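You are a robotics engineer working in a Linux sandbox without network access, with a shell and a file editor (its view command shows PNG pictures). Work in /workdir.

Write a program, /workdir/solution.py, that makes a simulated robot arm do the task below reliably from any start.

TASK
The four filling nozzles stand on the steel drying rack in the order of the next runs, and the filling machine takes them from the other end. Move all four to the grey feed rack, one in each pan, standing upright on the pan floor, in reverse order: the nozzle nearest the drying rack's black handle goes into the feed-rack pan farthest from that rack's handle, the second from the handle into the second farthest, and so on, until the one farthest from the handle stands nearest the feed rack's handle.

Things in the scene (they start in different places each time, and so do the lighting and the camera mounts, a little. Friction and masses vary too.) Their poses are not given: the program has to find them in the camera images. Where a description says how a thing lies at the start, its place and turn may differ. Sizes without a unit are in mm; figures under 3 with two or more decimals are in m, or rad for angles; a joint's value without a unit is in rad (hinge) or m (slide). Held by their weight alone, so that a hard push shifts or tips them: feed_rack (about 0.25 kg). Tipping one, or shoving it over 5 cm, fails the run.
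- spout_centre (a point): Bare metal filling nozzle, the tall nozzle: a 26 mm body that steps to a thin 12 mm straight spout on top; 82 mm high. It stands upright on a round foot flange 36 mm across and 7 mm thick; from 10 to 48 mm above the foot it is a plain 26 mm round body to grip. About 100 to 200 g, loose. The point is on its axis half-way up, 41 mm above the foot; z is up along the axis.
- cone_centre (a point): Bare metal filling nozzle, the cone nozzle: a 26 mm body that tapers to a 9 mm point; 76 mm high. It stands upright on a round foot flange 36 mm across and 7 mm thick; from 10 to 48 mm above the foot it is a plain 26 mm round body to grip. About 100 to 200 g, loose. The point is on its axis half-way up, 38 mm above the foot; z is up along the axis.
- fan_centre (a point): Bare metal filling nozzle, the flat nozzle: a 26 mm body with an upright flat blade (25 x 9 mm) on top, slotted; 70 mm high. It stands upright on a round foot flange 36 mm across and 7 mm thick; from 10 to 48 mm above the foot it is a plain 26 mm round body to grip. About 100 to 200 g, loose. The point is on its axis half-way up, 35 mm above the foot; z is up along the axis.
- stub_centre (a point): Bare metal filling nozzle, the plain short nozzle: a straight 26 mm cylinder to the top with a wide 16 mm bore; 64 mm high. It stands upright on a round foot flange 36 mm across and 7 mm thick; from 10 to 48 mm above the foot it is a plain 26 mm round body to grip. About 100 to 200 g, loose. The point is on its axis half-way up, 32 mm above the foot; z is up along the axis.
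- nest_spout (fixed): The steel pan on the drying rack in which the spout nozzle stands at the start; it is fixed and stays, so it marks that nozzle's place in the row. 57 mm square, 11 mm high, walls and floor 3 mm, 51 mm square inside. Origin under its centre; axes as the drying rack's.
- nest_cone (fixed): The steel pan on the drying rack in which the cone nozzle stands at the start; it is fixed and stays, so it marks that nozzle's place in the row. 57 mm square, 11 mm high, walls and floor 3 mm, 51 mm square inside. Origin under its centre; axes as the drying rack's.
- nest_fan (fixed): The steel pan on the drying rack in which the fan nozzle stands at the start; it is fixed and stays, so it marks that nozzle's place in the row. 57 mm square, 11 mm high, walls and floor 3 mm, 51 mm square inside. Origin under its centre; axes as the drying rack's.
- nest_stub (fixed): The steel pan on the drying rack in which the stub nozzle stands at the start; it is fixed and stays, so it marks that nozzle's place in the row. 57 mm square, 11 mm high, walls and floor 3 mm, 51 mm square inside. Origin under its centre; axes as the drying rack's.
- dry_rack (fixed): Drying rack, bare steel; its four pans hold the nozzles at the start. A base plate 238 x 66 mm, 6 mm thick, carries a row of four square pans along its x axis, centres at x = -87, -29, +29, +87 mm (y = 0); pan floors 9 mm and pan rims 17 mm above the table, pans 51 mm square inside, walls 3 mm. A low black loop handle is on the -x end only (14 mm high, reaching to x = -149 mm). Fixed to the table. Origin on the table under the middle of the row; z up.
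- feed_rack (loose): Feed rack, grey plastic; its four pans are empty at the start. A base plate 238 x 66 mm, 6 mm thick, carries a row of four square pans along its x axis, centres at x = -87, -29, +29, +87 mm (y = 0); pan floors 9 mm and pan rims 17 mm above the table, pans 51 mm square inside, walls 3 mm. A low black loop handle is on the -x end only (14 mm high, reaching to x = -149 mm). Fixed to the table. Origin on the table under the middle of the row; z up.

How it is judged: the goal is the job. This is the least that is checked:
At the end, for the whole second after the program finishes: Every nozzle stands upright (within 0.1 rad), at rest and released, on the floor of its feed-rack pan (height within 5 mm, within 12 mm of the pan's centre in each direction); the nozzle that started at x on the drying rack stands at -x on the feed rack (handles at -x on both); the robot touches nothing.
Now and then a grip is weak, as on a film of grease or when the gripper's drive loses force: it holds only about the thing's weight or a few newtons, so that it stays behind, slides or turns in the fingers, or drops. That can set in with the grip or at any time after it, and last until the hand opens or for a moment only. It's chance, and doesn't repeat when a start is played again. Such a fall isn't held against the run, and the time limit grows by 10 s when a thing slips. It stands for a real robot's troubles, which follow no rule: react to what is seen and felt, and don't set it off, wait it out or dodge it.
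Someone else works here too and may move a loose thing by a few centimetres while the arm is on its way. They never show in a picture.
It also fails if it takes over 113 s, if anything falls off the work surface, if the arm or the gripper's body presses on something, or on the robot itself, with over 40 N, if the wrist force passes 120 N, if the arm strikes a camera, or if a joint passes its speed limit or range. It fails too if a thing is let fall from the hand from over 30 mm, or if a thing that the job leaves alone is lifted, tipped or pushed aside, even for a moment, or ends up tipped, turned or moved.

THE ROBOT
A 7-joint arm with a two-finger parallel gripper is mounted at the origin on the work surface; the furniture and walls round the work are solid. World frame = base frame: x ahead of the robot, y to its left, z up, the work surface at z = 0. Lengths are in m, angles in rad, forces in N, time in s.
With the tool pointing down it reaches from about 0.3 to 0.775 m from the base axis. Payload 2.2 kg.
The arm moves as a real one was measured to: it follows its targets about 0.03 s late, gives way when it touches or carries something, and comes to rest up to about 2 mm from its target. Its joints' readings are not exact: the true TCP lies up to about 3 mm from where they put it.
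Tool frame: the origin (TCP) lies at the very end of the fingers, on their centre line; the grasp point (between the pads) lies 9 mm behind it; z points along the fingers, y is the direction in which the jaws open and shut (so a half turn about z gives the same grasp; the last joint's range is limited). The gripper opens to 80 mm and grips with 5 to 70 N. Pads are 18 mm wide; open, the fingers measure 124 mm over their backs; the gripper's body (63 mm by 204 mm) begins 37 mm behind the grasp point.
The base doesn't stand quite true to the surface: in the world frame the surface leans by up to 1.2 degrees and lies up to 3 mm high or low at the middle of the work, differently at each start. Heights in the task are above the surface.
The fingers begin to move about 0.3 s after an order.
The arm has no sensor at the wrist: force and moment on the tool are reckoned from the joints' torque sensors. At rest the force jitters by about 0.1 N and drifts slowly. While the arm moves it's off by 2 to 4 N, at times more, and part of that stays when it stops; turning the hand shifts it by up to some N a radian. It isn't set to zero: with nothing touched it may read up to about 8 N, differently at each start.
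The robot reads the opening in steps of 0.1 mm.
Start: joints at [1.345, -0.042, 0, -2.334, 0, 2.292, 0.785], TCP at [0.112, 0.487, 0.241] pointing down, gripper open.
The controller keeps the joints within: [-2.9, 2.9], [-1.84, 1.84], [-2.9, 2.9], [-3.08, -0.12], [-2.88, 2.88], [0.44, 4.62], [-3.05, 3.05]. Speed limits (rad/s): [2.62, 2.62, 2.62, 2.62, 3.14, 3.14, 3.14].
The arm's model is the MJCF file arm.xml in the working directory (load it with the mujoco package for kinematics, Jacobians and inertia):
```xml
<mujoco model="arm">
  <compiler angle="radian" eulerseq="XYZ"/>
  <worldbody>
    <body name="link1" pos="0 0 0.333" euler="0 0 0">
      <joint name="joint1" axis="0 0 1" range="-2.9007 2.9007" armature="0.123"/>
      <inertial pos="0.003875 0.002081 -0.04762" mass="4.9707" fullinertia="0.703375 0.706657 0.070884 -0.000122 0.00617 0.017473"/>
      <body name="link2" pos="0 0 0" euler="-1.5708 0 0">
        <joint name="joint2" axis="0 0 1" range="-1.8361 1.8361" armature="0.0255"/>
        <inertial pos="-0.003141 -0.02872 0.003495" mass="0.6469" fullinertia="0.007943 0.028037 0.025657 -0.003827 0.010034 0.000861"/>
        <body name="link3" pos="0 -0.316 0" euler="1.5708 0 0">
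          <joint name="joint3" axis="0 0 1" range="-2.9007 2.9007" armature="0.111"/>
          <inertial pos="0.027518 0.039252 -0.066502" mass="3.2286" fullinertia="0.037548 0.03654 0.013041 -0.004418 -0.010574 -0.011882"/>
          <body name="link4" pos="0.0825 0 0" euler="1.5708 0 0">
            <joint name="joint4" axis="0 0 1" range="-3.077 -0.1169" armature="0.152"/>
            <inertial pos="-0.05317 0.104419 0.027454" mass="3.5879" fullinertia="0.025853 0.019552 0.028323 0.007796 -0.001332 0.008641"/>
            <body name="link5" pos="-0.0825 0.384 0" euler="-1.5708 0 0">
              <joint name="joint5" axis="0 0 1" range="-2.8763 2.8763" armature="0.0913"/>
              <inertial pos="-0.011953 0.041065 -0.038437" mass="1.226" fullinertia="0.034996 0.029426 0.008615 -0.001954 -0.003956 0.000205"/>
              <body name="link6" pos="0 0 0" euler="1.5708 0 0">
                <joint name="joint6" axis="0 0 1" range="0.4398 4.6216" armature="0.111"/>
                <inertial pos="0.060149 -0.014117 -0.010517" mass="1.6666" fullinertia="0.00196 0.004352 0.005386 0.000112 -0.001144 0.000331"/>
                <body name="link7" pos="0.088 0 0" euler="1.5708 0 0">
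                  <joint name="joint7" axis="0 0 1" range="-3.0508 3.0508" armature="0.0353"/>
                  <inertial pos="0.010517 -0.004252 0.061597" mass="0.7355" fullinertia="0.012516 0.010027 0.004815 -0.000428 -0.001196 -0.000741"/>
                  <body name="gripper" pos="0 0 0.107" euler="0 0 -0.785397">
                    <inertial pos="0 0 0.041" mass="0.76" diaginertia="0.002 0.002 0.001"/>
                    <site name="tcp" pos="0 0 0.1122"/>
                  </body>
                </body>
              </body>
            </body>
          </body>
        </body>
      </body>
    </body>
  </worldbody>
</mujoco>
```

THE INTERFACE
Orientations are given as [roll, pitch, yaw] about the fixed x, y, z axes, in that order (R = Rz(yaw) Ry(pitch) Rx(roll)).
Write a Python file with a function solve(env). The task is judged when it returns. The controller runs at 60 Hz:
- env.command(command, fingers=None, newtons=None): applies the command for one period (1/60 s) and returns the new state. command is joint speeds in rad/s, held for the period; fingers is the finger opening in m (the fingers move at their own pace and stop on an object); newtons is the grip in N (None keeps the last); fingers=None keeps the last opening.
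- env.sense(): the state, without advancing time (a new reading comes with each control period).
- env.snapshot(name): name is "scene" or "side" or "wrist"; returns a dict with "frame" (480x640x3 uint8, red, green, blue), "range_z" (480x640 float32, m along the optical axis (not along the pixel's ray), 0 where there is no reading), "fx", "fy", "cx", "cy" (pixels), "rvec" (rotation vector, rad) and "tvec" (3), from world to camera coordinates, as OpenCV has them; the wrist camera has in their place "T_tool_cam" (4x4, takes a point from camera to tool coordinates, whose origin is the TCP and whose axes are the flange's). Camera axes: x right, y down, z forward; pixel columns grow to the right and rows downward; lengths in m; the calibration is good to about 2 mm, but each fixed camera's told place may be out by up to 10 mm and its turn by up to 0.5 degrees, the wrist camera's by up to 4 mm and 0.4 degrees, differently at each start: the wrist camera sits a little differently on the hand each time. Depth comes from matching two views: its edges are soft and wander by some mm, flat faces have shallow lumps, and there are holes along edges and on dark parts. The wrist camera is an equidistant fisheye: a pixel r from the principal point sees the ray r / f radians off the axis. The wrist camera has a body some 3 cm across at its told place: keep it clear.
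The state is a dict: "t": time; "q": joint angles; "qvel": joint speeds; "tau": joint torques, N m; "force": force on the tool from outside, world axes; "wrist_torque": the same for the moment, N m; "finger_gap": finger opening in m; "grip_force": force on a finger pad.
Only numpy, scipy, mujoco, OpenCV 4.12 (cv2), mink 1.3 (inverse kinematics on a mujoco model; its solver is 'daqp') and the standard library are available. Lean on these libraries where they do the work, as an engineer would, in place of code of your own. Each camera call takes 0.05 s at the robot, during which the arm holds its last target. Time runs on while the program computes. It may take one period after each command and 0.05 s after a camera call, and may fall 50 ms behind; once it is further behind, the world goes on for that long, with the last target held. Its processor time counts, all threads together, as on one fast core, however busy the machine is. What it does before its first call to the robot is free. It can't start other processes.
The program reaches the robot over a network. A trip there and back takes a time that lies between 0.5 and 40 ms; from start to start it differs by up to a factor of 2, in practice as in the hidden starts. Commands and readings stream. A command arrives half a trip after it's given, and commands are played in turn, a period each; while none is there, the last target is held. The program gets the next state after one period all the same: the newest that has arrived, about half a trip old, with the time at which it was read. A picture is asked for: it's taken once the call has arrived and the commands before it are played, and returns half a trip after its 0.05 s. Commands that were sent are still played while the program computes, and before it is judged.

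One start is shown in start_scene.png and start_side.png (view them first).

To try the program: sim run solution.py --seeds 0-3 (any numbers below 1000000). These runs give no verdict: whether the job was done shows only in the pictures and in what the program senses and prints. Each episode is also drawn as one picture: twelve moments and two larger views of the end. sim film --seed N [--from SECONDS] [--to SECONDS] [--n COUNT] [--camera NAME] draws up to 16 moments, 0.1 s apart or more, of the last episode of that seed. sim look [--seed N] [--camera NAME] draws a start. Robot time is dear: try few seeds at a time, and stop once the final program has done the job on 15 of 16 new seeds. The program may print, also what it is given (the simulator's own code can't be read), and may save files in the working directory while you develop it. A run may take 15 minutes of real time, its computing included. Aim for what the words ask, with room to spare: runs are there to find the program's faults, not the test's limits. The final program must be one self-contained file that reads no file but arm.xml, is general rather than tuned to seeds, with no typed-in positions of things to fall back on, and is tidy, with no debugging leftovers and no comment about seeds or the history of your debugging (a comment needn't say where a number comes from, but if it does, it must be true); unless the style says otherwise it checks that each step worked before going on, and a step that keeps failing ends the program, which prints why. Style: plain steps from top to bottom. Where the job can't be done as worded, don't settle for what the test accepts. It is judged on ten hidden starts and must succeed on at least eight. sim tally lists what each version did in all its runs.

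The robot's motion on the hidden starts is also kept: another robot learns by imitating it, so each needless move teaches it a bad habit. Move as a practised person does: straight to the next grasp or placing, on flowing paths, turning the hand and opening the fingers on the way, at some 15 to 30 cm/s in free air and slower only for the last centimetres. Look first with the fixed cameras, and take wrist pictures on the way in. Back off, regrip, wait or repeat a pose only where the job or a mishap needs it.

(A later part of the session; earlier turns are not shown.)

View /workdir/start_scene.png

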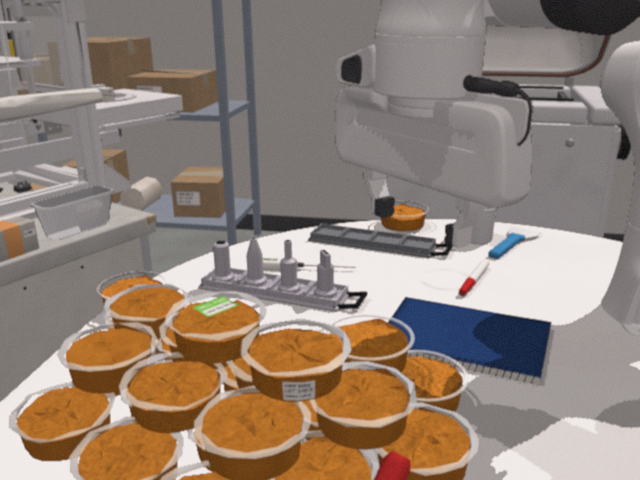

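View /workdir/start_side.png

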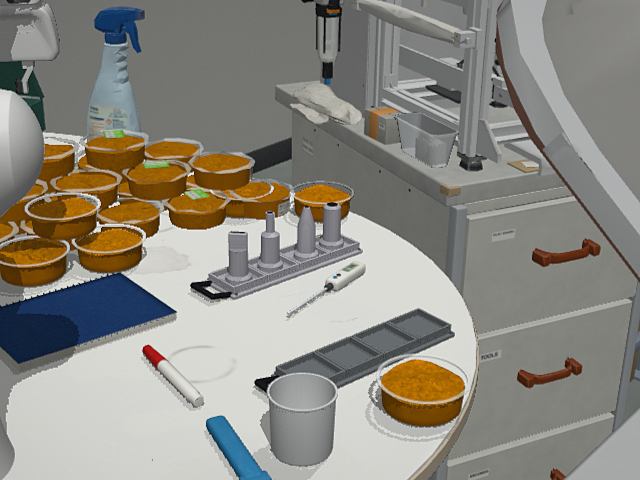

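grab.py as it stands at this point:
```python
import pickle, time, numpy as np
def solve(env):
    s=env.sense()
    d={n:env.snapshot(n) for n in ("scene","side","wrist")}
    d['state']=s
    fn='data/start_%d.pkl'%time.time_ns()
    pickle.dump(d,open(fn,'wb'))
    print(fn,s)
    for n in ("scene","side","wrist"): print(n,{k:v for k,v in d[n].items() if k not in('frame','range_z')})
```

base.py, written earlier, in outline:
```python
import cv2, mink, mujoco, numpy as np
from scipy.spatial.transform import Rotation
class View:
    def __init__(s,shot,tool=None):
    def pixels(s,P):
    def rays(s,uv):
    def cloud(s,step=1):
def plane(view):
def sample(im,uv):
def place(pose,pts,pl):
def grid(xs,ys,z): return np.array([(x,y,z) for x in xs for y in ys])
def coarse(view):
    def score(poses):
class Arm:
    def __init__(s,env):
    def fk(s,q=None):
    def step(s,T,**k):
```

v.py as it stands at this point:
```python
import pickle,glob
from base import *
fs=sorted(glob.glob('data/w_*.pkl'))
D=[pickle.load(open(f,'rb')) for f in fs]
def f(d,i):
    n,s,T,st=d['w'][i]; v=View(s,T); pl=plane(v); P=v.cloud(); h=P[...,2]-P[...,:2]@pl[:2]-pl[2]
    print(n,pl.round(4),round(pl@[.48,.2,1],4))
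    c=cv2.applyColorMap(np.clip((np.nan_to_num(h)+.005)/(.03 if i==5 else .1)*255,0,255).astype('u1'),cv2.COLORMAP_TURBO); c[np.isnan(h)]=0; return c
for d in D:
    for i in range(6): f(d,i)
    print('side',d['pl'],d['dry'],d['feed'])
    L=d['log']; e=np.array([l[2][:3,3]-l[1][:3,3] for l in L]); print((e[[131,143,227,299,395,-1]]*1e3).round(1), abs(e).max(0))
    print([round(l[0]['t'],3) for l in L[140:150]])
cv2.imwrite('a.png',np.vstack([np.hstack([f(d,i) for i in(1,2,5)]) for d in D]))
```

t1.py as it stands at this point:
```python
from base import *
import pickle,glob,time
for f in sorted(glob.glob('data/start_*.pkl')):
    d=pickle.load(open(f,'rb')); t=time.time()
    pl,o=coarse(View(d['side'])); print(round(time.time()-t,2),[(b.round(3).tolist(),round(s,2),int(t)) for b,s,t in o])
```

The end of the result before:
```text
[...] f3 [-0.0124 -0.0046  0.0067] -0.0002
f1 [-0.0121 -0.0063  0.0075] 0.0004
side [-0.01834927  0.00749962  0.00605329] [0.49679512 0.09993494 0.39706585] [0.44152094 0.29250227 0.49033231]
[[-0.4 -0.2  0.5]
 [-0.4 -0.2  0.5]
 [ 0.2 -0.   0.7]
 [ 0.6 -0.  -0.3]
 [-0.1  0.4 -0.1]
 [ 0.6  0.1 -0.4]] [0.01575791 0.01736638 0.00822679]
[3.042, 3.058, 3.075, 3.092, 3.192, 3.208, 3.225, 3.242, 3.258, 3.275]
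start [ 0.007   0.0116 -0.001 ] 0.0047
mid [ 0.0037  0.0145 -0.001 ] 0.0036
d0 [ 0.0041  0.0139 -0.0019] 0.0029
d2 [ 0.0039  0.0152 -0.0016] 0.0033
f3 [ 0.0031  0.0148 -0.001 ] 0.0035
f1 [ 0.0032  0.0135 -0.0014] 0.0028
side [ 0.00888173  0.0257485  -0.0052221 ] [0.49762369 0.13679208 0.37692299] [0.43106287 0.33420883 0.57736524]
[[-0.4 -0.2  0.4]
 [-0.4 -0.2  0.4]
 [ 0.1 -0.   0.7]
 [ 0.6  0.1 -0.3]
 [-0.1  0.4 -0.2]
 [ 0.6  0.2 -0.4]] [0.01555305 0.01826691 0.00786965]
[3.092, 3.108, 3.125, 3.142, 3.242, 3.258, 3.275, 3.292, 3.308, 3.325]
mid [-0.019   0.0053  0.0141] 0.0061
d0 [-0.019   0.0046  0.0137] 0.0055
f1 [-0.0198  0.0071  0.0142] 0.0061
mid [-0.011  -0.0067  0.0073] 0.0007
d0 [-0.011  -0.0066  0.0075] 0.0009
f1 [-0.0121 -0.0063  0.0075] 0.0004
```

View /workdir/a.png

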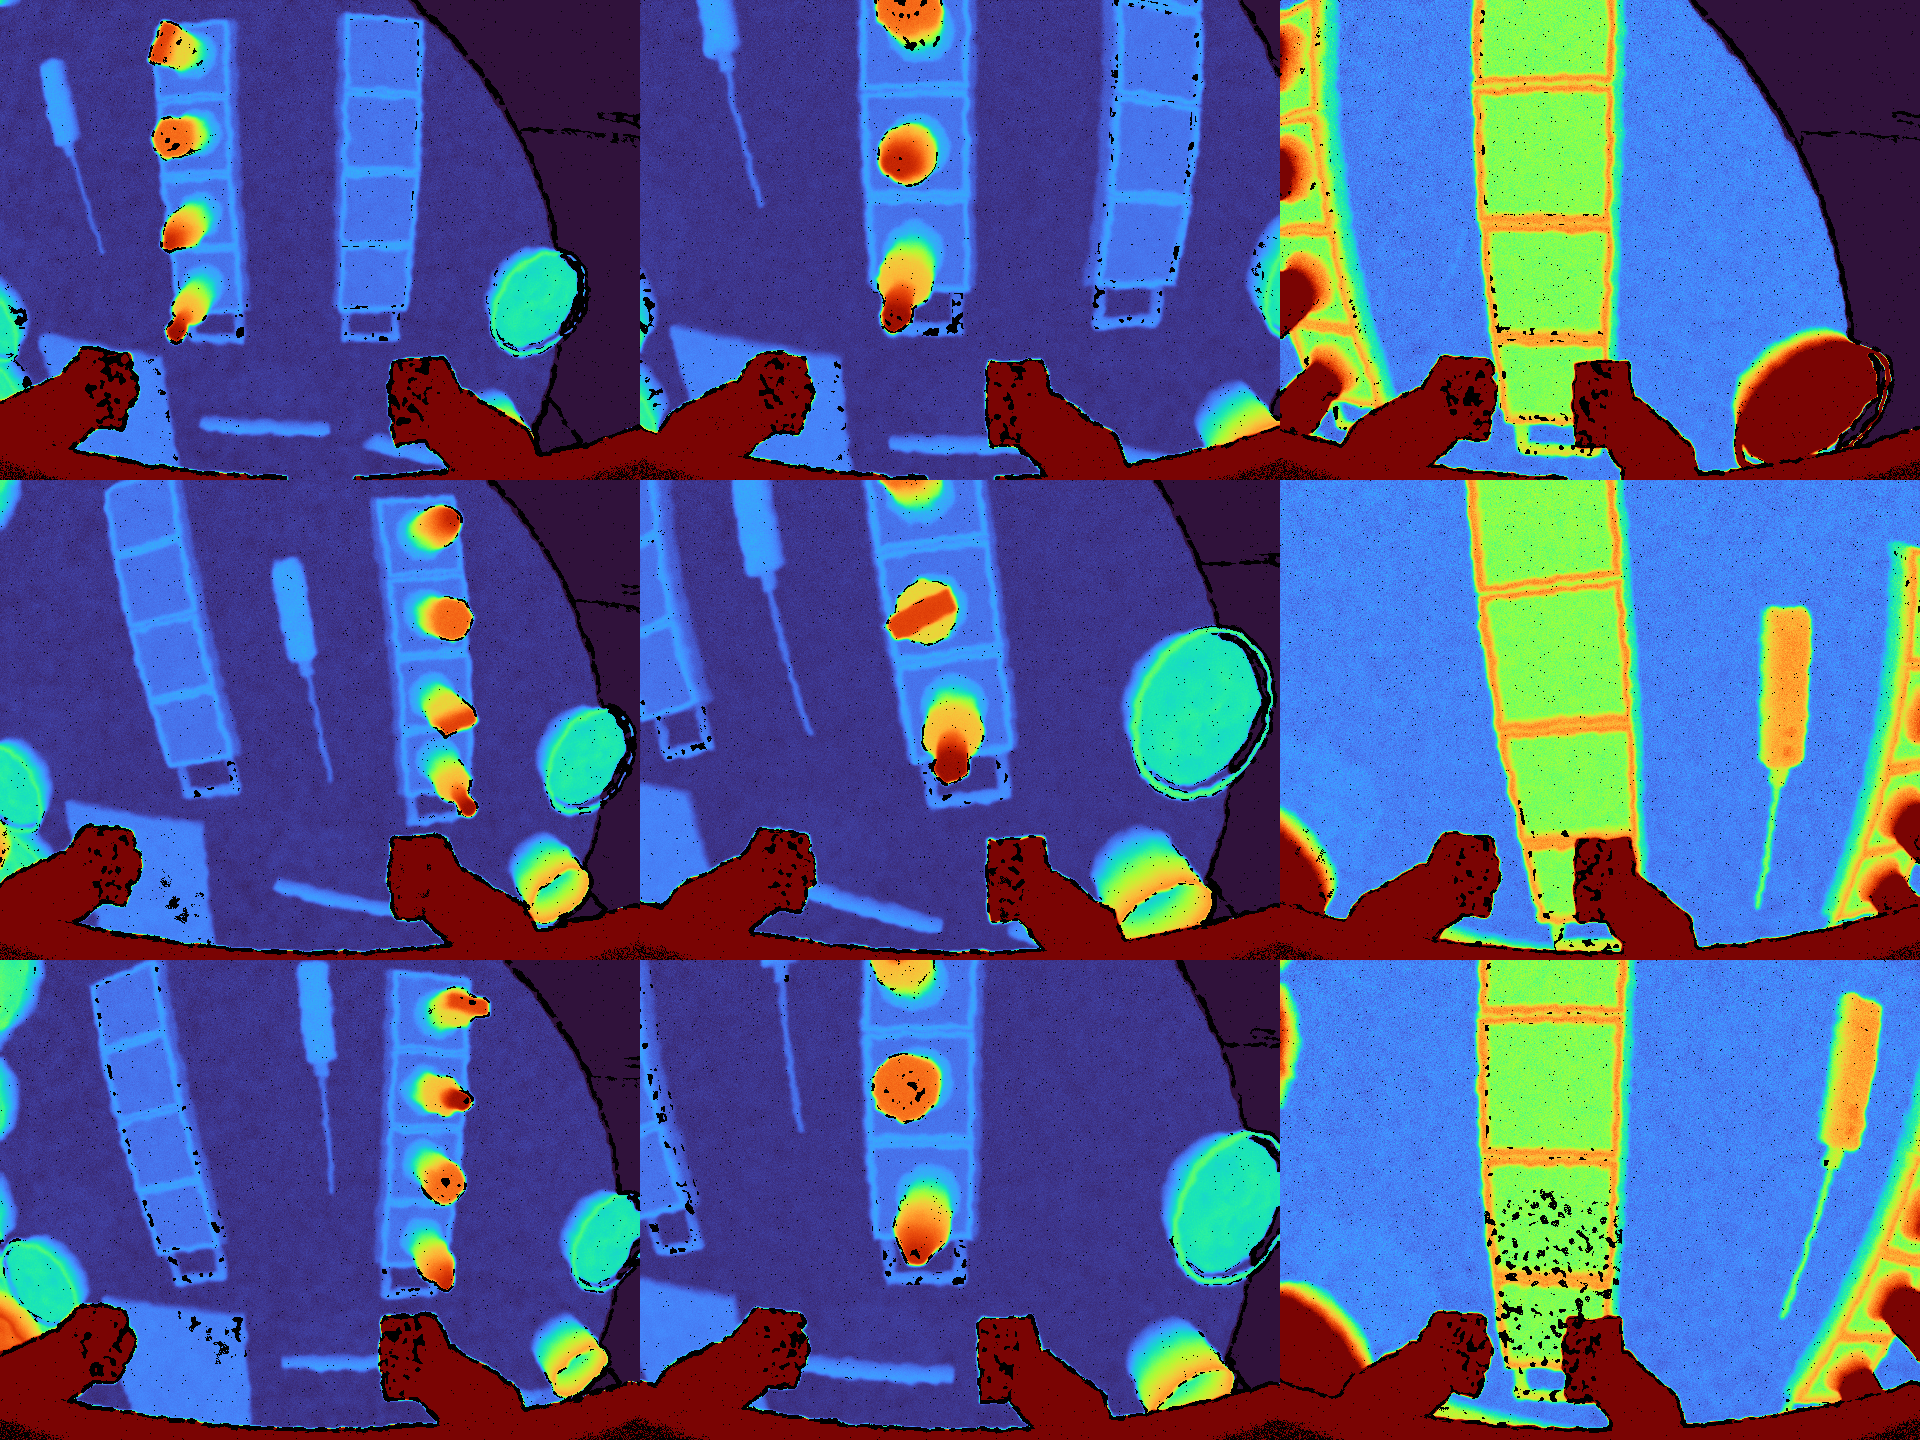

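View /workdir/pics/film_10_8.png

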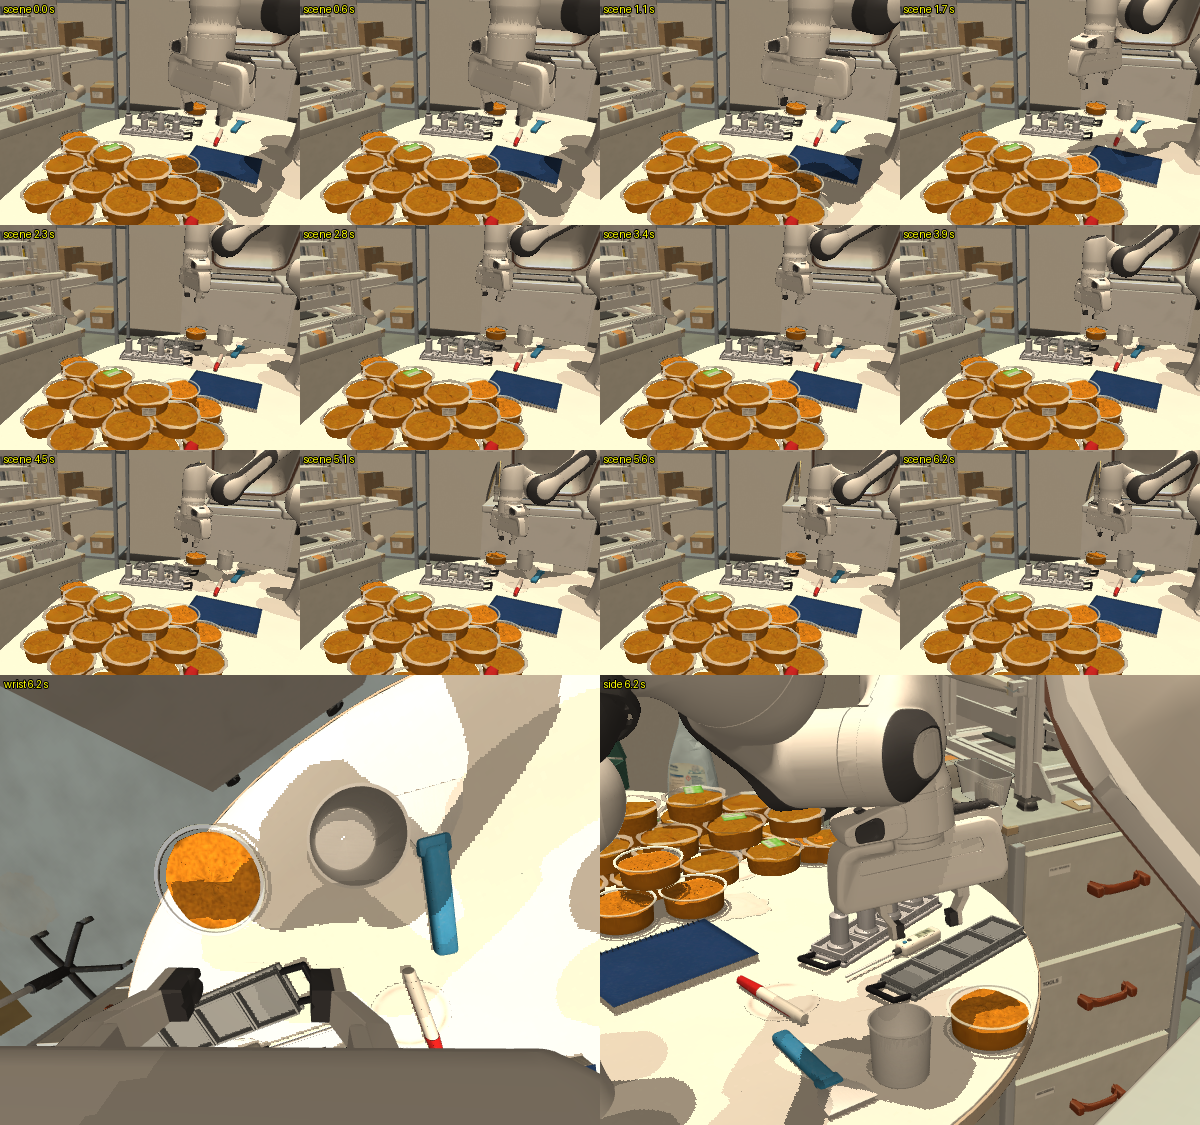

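```bash
cd /workdir; sed -i '/print/d;/for n in ("scene","side","wrist"): /d' grab.py; sim run grab.py --seeds 8,10-20 | grep -c ran; cat > v.py <<'E'
import pickle,glob
from base import *
fs=sorted(glob.glob('data/start_*.pkl'))
rows=[]
for f in fs:
    d=pickle.load(open(f,'rb')); v=View(d['wrist'],np.eye(4)); P=v.cloud().reshape(-1,3); P=P[(P[:,2]<.02)&(P[:,2]>-.1)]
    r=[]
    for a,b in((1,2),(0,2),(1,0)):
        im=np.zeros((400,640,3),'u1'); i=(P[:,b]/.00025+(320 if b==2 else 200)).astype(int); j=(P[:,a]/.00025+320).astype(int); m=(i>=0)&(i<400)&(j>=0)&(j<640)
        im[i[m],j[m]]=v.rgb.reshape(-1,3)[:1]*0+200; im[320 if b==2 else 200]=(0,0,255); im[:,320]=(0,0,255)
        if a==1: im[:,160]=im[:,480]=(0,255,0)
        if b==2: im[320-184]=(0,255,0)
        r.append(im)
    rows.append(np.hstack(r))
cv2.imwrite('a.png',np.vstack(rows[:4]))
cv2.imwrite('b.png',np.vstack([np.hstack([pickle.load(open(f,'rb'))['side']['frame'][140:420,130:530] for f in fs[i:i+4]]) for i in (2,6,10,14)])[...,::-1])
E
python v.py; python t1.py
```

View /workdir/a.png

View /workdir/b.png

```text
12
81 0.12 [([0.446, 0.299, 0.372], np.float64(4.0), 0), ([0.498, 0.124, 0.437], np.float64(3.78), 3), ([0.463, 0.17, 0.905], np.float64(3.15), 0)]
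85 0.09 [([0.51, 0.137, 0.532], np.float64(4.0), 0), ([0.444, 0.304, 0.342], np.float64(3.86), 4), ([0.396, 0.368, 0.994], np.float64(2.7), 0)]
80 0.11 [([0.453, 0.336, 0.439], np.float64(4.0), 0), ([0.503, 0.096, 0.586], np.float64(3.44), 4), ([0.553, 0.156, 4.054], np.float64(2.51), 1)]
96 0.14 [([0.519, 0.104, 0.327], np.float64(3.95), 0), ([0.477, 0.197, 0.352], np.float64(3.86), 4), ([0.382, -0.062, 4.59], np.float64(3.09), 2)]
224 0.22 [([0.478, 0.313, 0.334], np.float64(4.0), 0), ([0.494, 0.096, 0.376], np.float64(3.78), 4), ([0.372, -0.078, 4.655], np.float64(2.64), 2)]
23 0.11 [([0.493, 0.061, 0.393], np.float64(3.02), 0), ([0.482, 0.281, 0.205], np.float64(2.84), 4), ([0.426, 0.311, 4.083], np.float64(2.51), 1)]
26 0.13 [([0.52, 0.069, 0.464], np.float64(2.95), 0), ([0.407, -0.014, 4.348], np.float64(2.63), 1), ([0.43, 0.21, 4.174], np.float64(2.53), 2)]
6 0.07 [([-0.027, 0.363, 2.787], np.float64(2.16), 4), ([0.015, 0.424, 2.104], np.float64(2.16), 3), ([-0.059, 0.31, 3.051], np.float64(2.2), 4)]
167 0.16 [([0.471, 0.31, 0.608], np.float64(3.95), 0), ([0.487, 0.154, 0.557], np.float64(3.82), 4), ([0.495, 0.253, 0.076], np.float64(2.84), 1)]
18 0.1 [([0.01, 0.383, 2.823], np.float64(2.46), 0), ([0.566, 0.284, 4.189], np.float64(2.38), 0), ([-0.05, 0.382, 2.601], np.float64(2.25), 0)]
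87 0.14 [([0.466, 0.229, 0.333], np.float64(3.91), 0), ([0.511, 0.123, 0.415], np.float64(3.73), 4), ([0.466, 0.164, 6.071], np.float64(2.94), 2)]
88 0.13 [([0.5, 0.103, 0.561], np.float64(4.0), 0), ([0.463, 0.272, 0.547], np.float64(3.78), 4), ([0.202, 0.151, 3.455], np.float64(2.69), 0)]
97 0.12 [([0.51, 0.118, 0.419], np.float64(4.0), 0), ([0.488, 0.313, 0.345], np.float64(3.82), 4), ([0.411, 0.153, 5.061], np.float64(2.48), 0)]
125 0.13 [([0.463, 0.305, 0.584], np.float64(3.91), 0), ([0.497, 0.165, 0.406], np.float64(3.86), 4), ([0.488, 0.234, -0.015], np.float64(2.98), 0)]
83 0.1 [([0.498, 0.082, 0.48], np.float64(4.0), 0), ([0.466, 0.274, 0.416], np.float64(3.86), 4), ([0.432, 0.326, 0.93], np.float64(2.9), 0)]
96 0.11 [([0.459, 0.314, 0.478], np.float64(4.0), 0), ([0.495, 0.119, 0.312], np.float64(3.86), 4), ([0.462, 0.168, 0.813], np.float64(2.92), 0)]
92 0.11 [([0.45, 0.312, 0.506], np.float64(4.0), 0), ([0.502, 0.149, 0.353], np.float64(3.86), 4), ([0.468, 0.202, 0.813], np.float64(2.82), 0)]
84 0.11 [([0.448, 0.345, 0.624], np.float64(4.0), 0), ([0.487, 0.135, 0.479], np.float64(3.36), 4), ([-0.014, 0.362, 2.703], np.float64(2.43), 0)]
```

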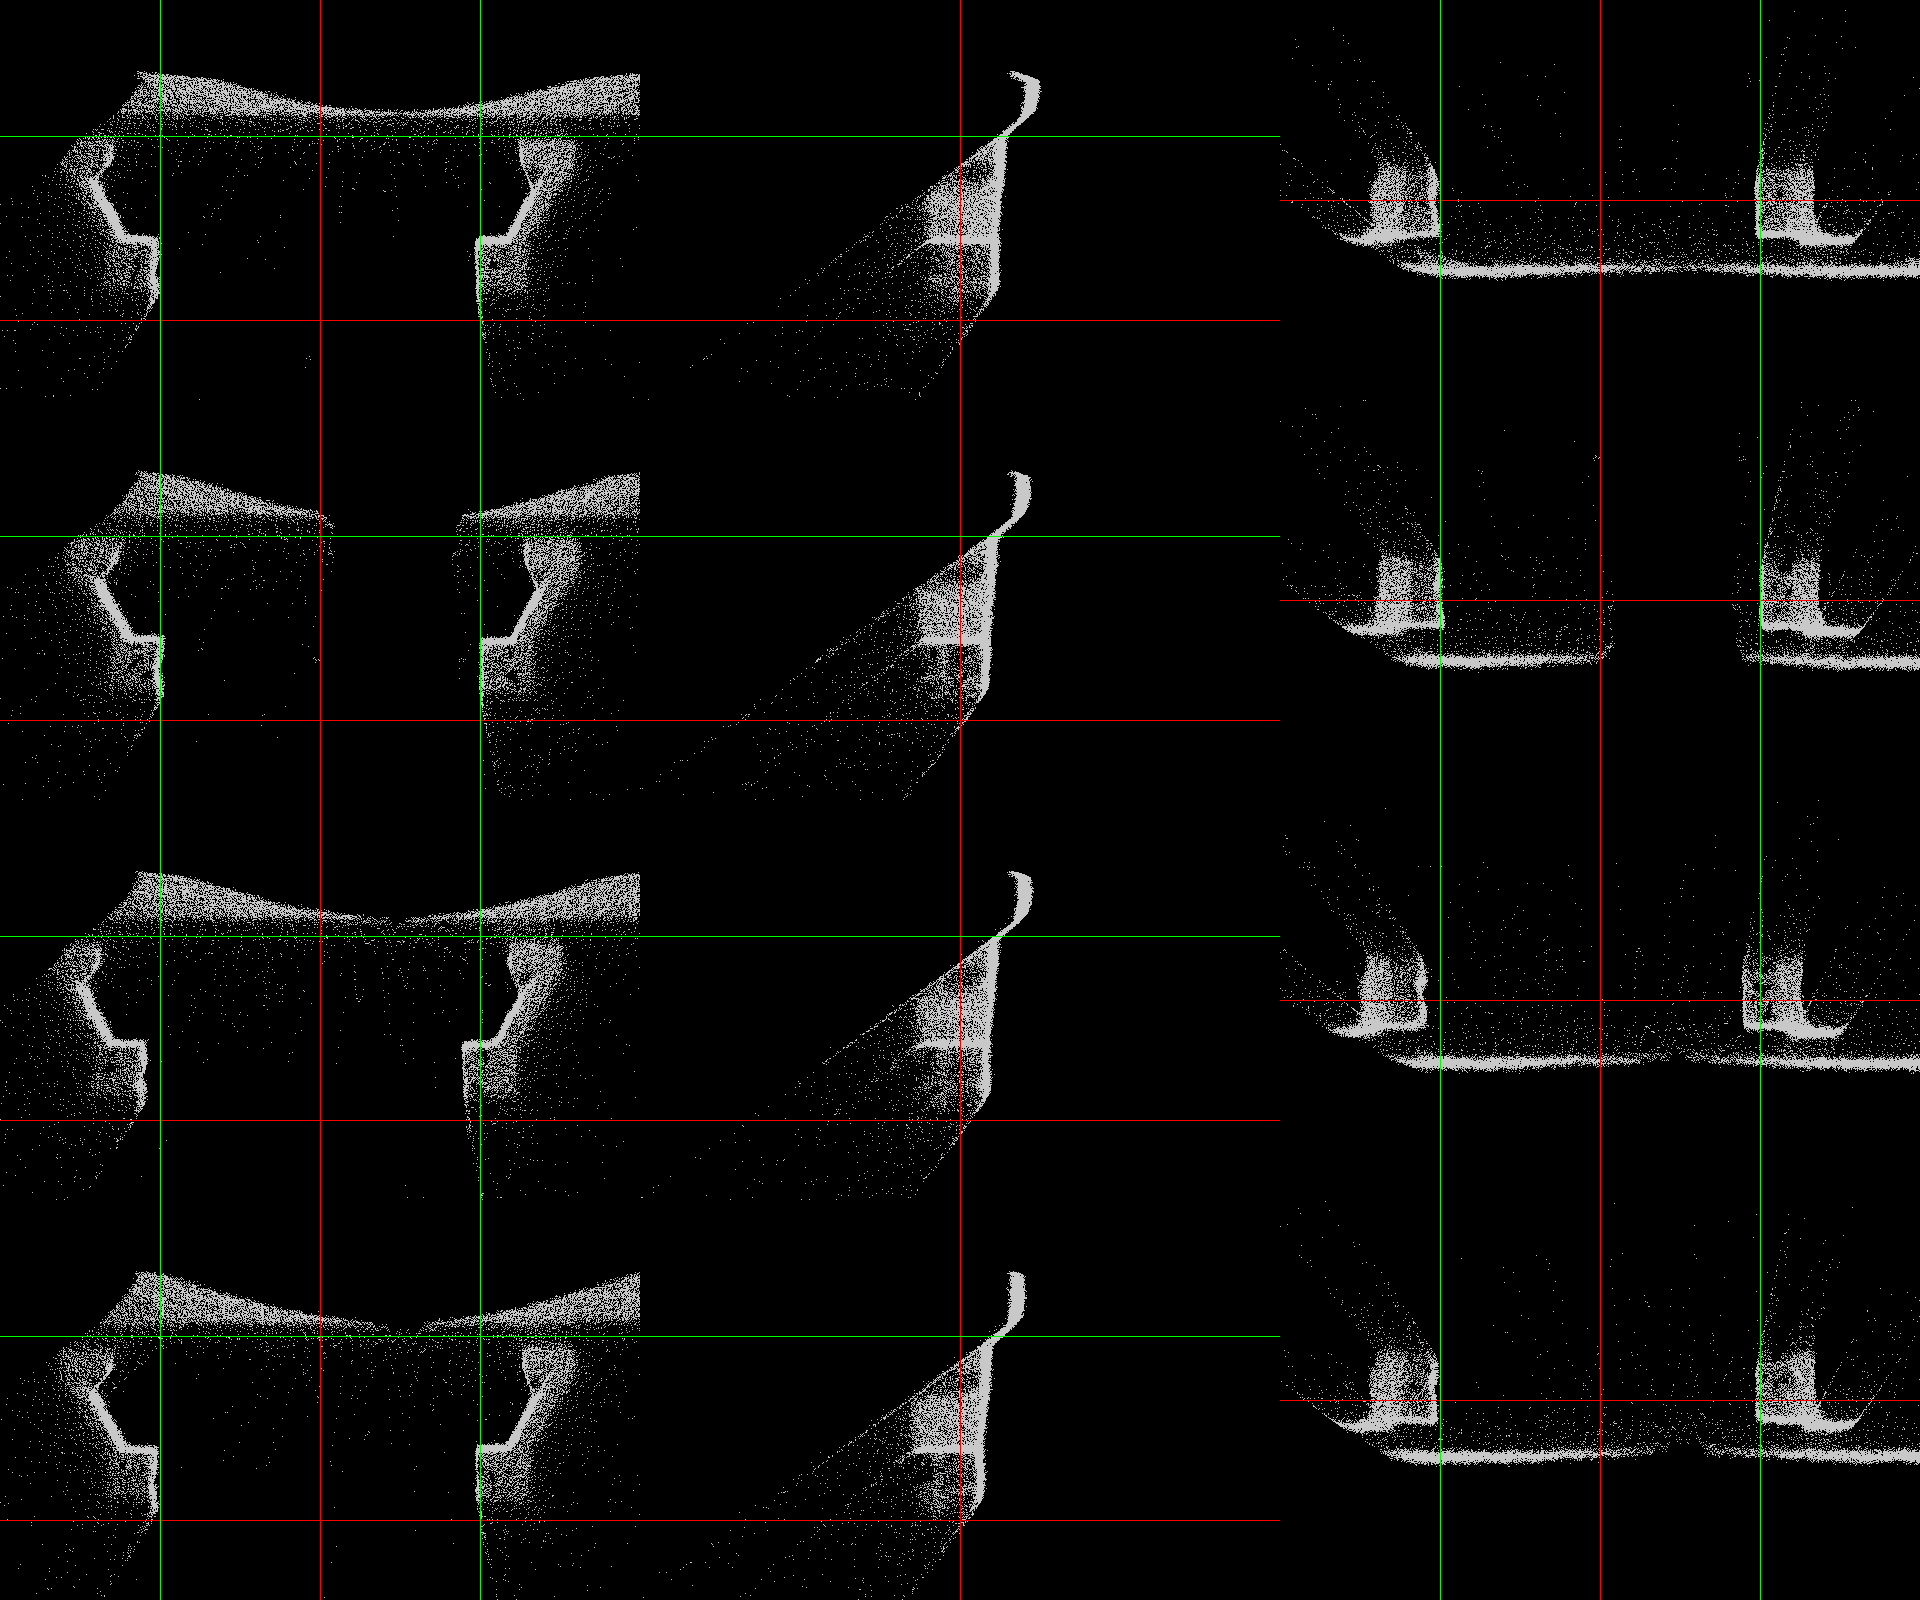

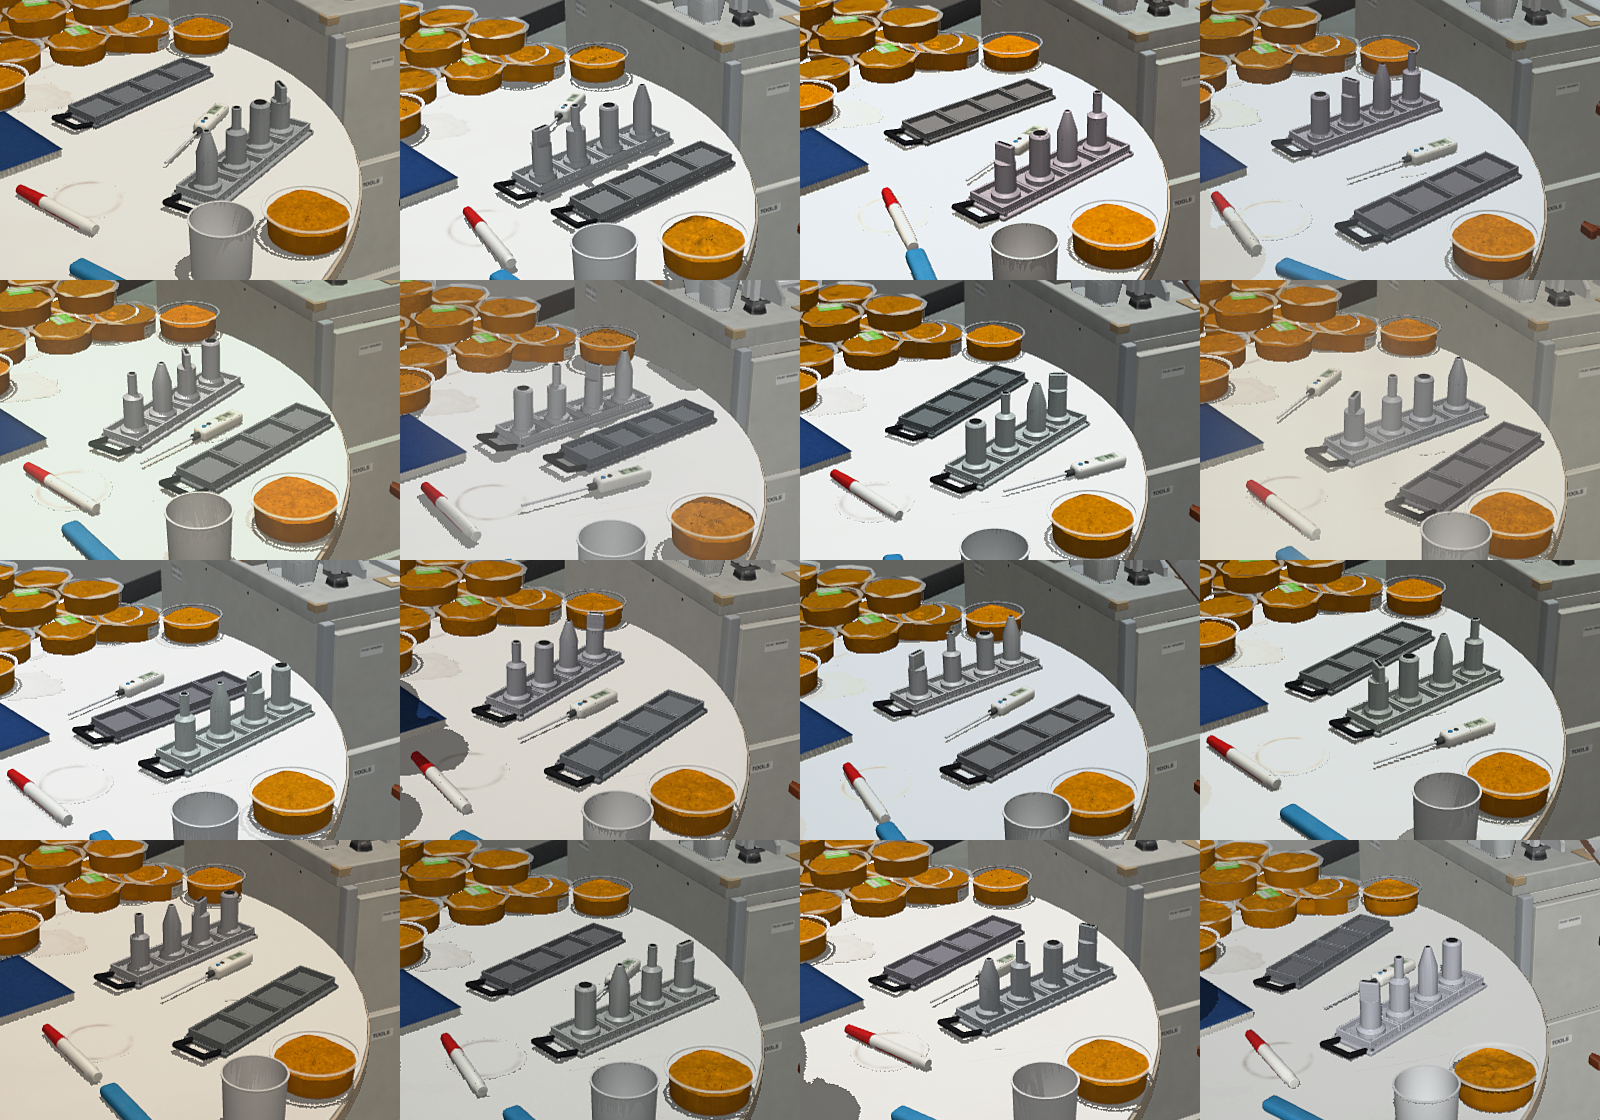

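```bash
cd /workdir; cat > v.py <<'E'
import pickle,glob
from base import *
S=[pickle.load(open(f,'rb'))['wrist'] for f in sorted(glob.glob('data/start_*.pkl'))]
D=[pickle.load(open(f,'rb')) for f in sorted(glob.glob('data/w_*.pkl'))]
S+=[d['w'][0][1] for d in D]
def mode(a,w=.001):
    c=a[np.argmax((abs(a[::5,None]-a)<w).sum(1))*5]
    for _ in range(5): c=a[abs(a-c)<w].mean()
    return c
o=[]
for s in S:
    P=View(s,np.eye(4)).cloud().reshape(-1,3); P=P[(abs(P[:,0])<.016)&(P[:,2]>-.028)&(P[:,2]<.004)&(abs(P[:,1])<.058)]
    L=P[P[:,1]<0]; y=np.percentile(L[:,1],97)+.0403
    top=mode(P[(abs(P[:,0])<.004)&(abs(P[:,1]-y)<.047),2])
    m=(P[:,2]>top+.003)&(P[:,2]<top+.012)
    fr=mode(P[m&(abs(P[:,1]-y)>.042),0]); inn=mode(P[m&(P[:,1]<0)&(P[:,0]<fr-.002),1])
    inr=np.percentile(P[(P[:,1]>0),1],3)
    o.append([fr,inn+.0403,top,y,inr-.0403])
o=np.array(o)*1e3; print(o.round(1)); print(o.mean(0),o.std(0),(o.max(0)+o.min(0))/2)
L=D[0]['log']; print([(round(l[0]['t'],2),round(l[0]['finger_gap']*1e3,1)) for l in L[144:200:3]])
from scipy.optimize import least_squares
im=np.zeros((3*500,4*400,3),'u1')
for a,d in enumerate(D):
  for k in range(4):
    n,s,T,st=d['w'][[2,1,3,1][k]]; v=View(s,T); pl=plane(v); P=v.cloud().reshape(-1,3); nn=np.r_[-pl[:2],1]; nn/=np.linalg.norm(nn)
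    R=Rotation.align_vectors([[0,0,1]],[nn])[0].as_matrix(); P=(P-[0,0,pl[2]])@R.T
    c=place(d['dry'],np.array([[PANS[k],0,0]]),np.zeros(3))[0,:2]
    for _ in range(3): c=np.median(P[(np.linalg.norm(P[:,:2]-c,axis=1)<.028)&(P[:,2]>.04)&(P[:,2]<.1),:2],0)
    Q=P[np.linalg.norm(P[:,:2]-c,axis=1)<.03]; B=Q[(Q[:,2]>.024)&(Q[:,2]<.052)]
    c=least_squares(lambda c:np.linalg.norm(B[:,:2]-c,axis=1)-.013,c,loss='cauchy',f_scale=.0007).x
    r=np.linalg.norm(Q[:,:2]-c,axis=1); i=(480-Q[:,2]*5000).astype(int); m=(i>=0)&(i<500)
    for z in range(0,90,10): im[a*500+480-45-z*5,k*400:k*400+400]=(0,0,130)
    im[a*500:a*500+500,k*400+130]=(0,100,0);im[a*500:a*500+500,k*400+180]=(0,100,0);im[:,k*400]=(100,0,0)
    im[a*500+i[m],k*400+(r[m]*1e4).astype(int)]=255
cv2.imwrite('a.png',im)
E
python v.py
```

View /workdir/a.png

```text
[[  8.7  -1.4 -20.   -0.5  -1.1]
 [  6.5  -0.3 -19.9   0.7  -0. ]
 [  6.5  -4.2 -19.   -3.5  -4.3]
 [  5.   -1.5 -17.7  -0.7  -0.9]
 [ 11.   -0.6 -16.5   0.2  -0.5]
 [  9.2  -1.1 -15.7  -0.4  -1.4]
 [  7.5  -3.2 -19.4  -2.3  -2.9]
 [  5.   -1.1 -17.1  -0.2  -0.5]
 [  9.2  -2.  -20.3  -1.2  -1.7]
 [  6.1  -3.5 -17.1  -2.6  -3.9]
 [  8.4   0.8 -20.3   1.6   0.3]
 [  6.1  -0.8 -18.7   0.   -0.3]
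 [  9.8  -4.5 -21.3  -3.8  -5. ]
 [  6.1  -2.7 -20.3  -1.8  -2.1]
 [ 10.8  -2.4 -20.8  -1.4  -2.1]
 [  7.7  -3.1 -19.1  -2.2  -3.5]
 [  6.3  -1.2 -21.3  -0.   -1. ]
 [  8.8  -1.4 -19.9  -0.4  -1.3]
 [  8.5  -0.3 -21.3   0.7  -0.1]
 [  8.2  -0.3 -19.4   0.5   0. ]
 [  8.7  -2.3 -19.8  -1.4  -2.7]]
[  7.81806066  -1.77019619 -19.27497936  -0.89136225  -1.67170699] [1.70831789 1.36948865 1.57675327 1.38850309 1.50046399] [  7.99567771  -1.87903154 -18.50302257  -1.12123701  -2.33178318]
[(2.96, 80.6), (3.01, 80.6), (3.06, 80.6), (3.11, 80.6), (3.16, 80.6), (3.21, 80.6), (3.26, 80.6), (3.31, 78.9), (3.36, 75.1), (3.41, 70.4), (3.46, 65.6), (3.51, 60.7), (3.56, 57.0), (3.61, 55.7), (3.66, 55.3), (3.71, 55.1), (3.76, 55.0), (3.81, 55.0), (3.86, 55.0)]
```

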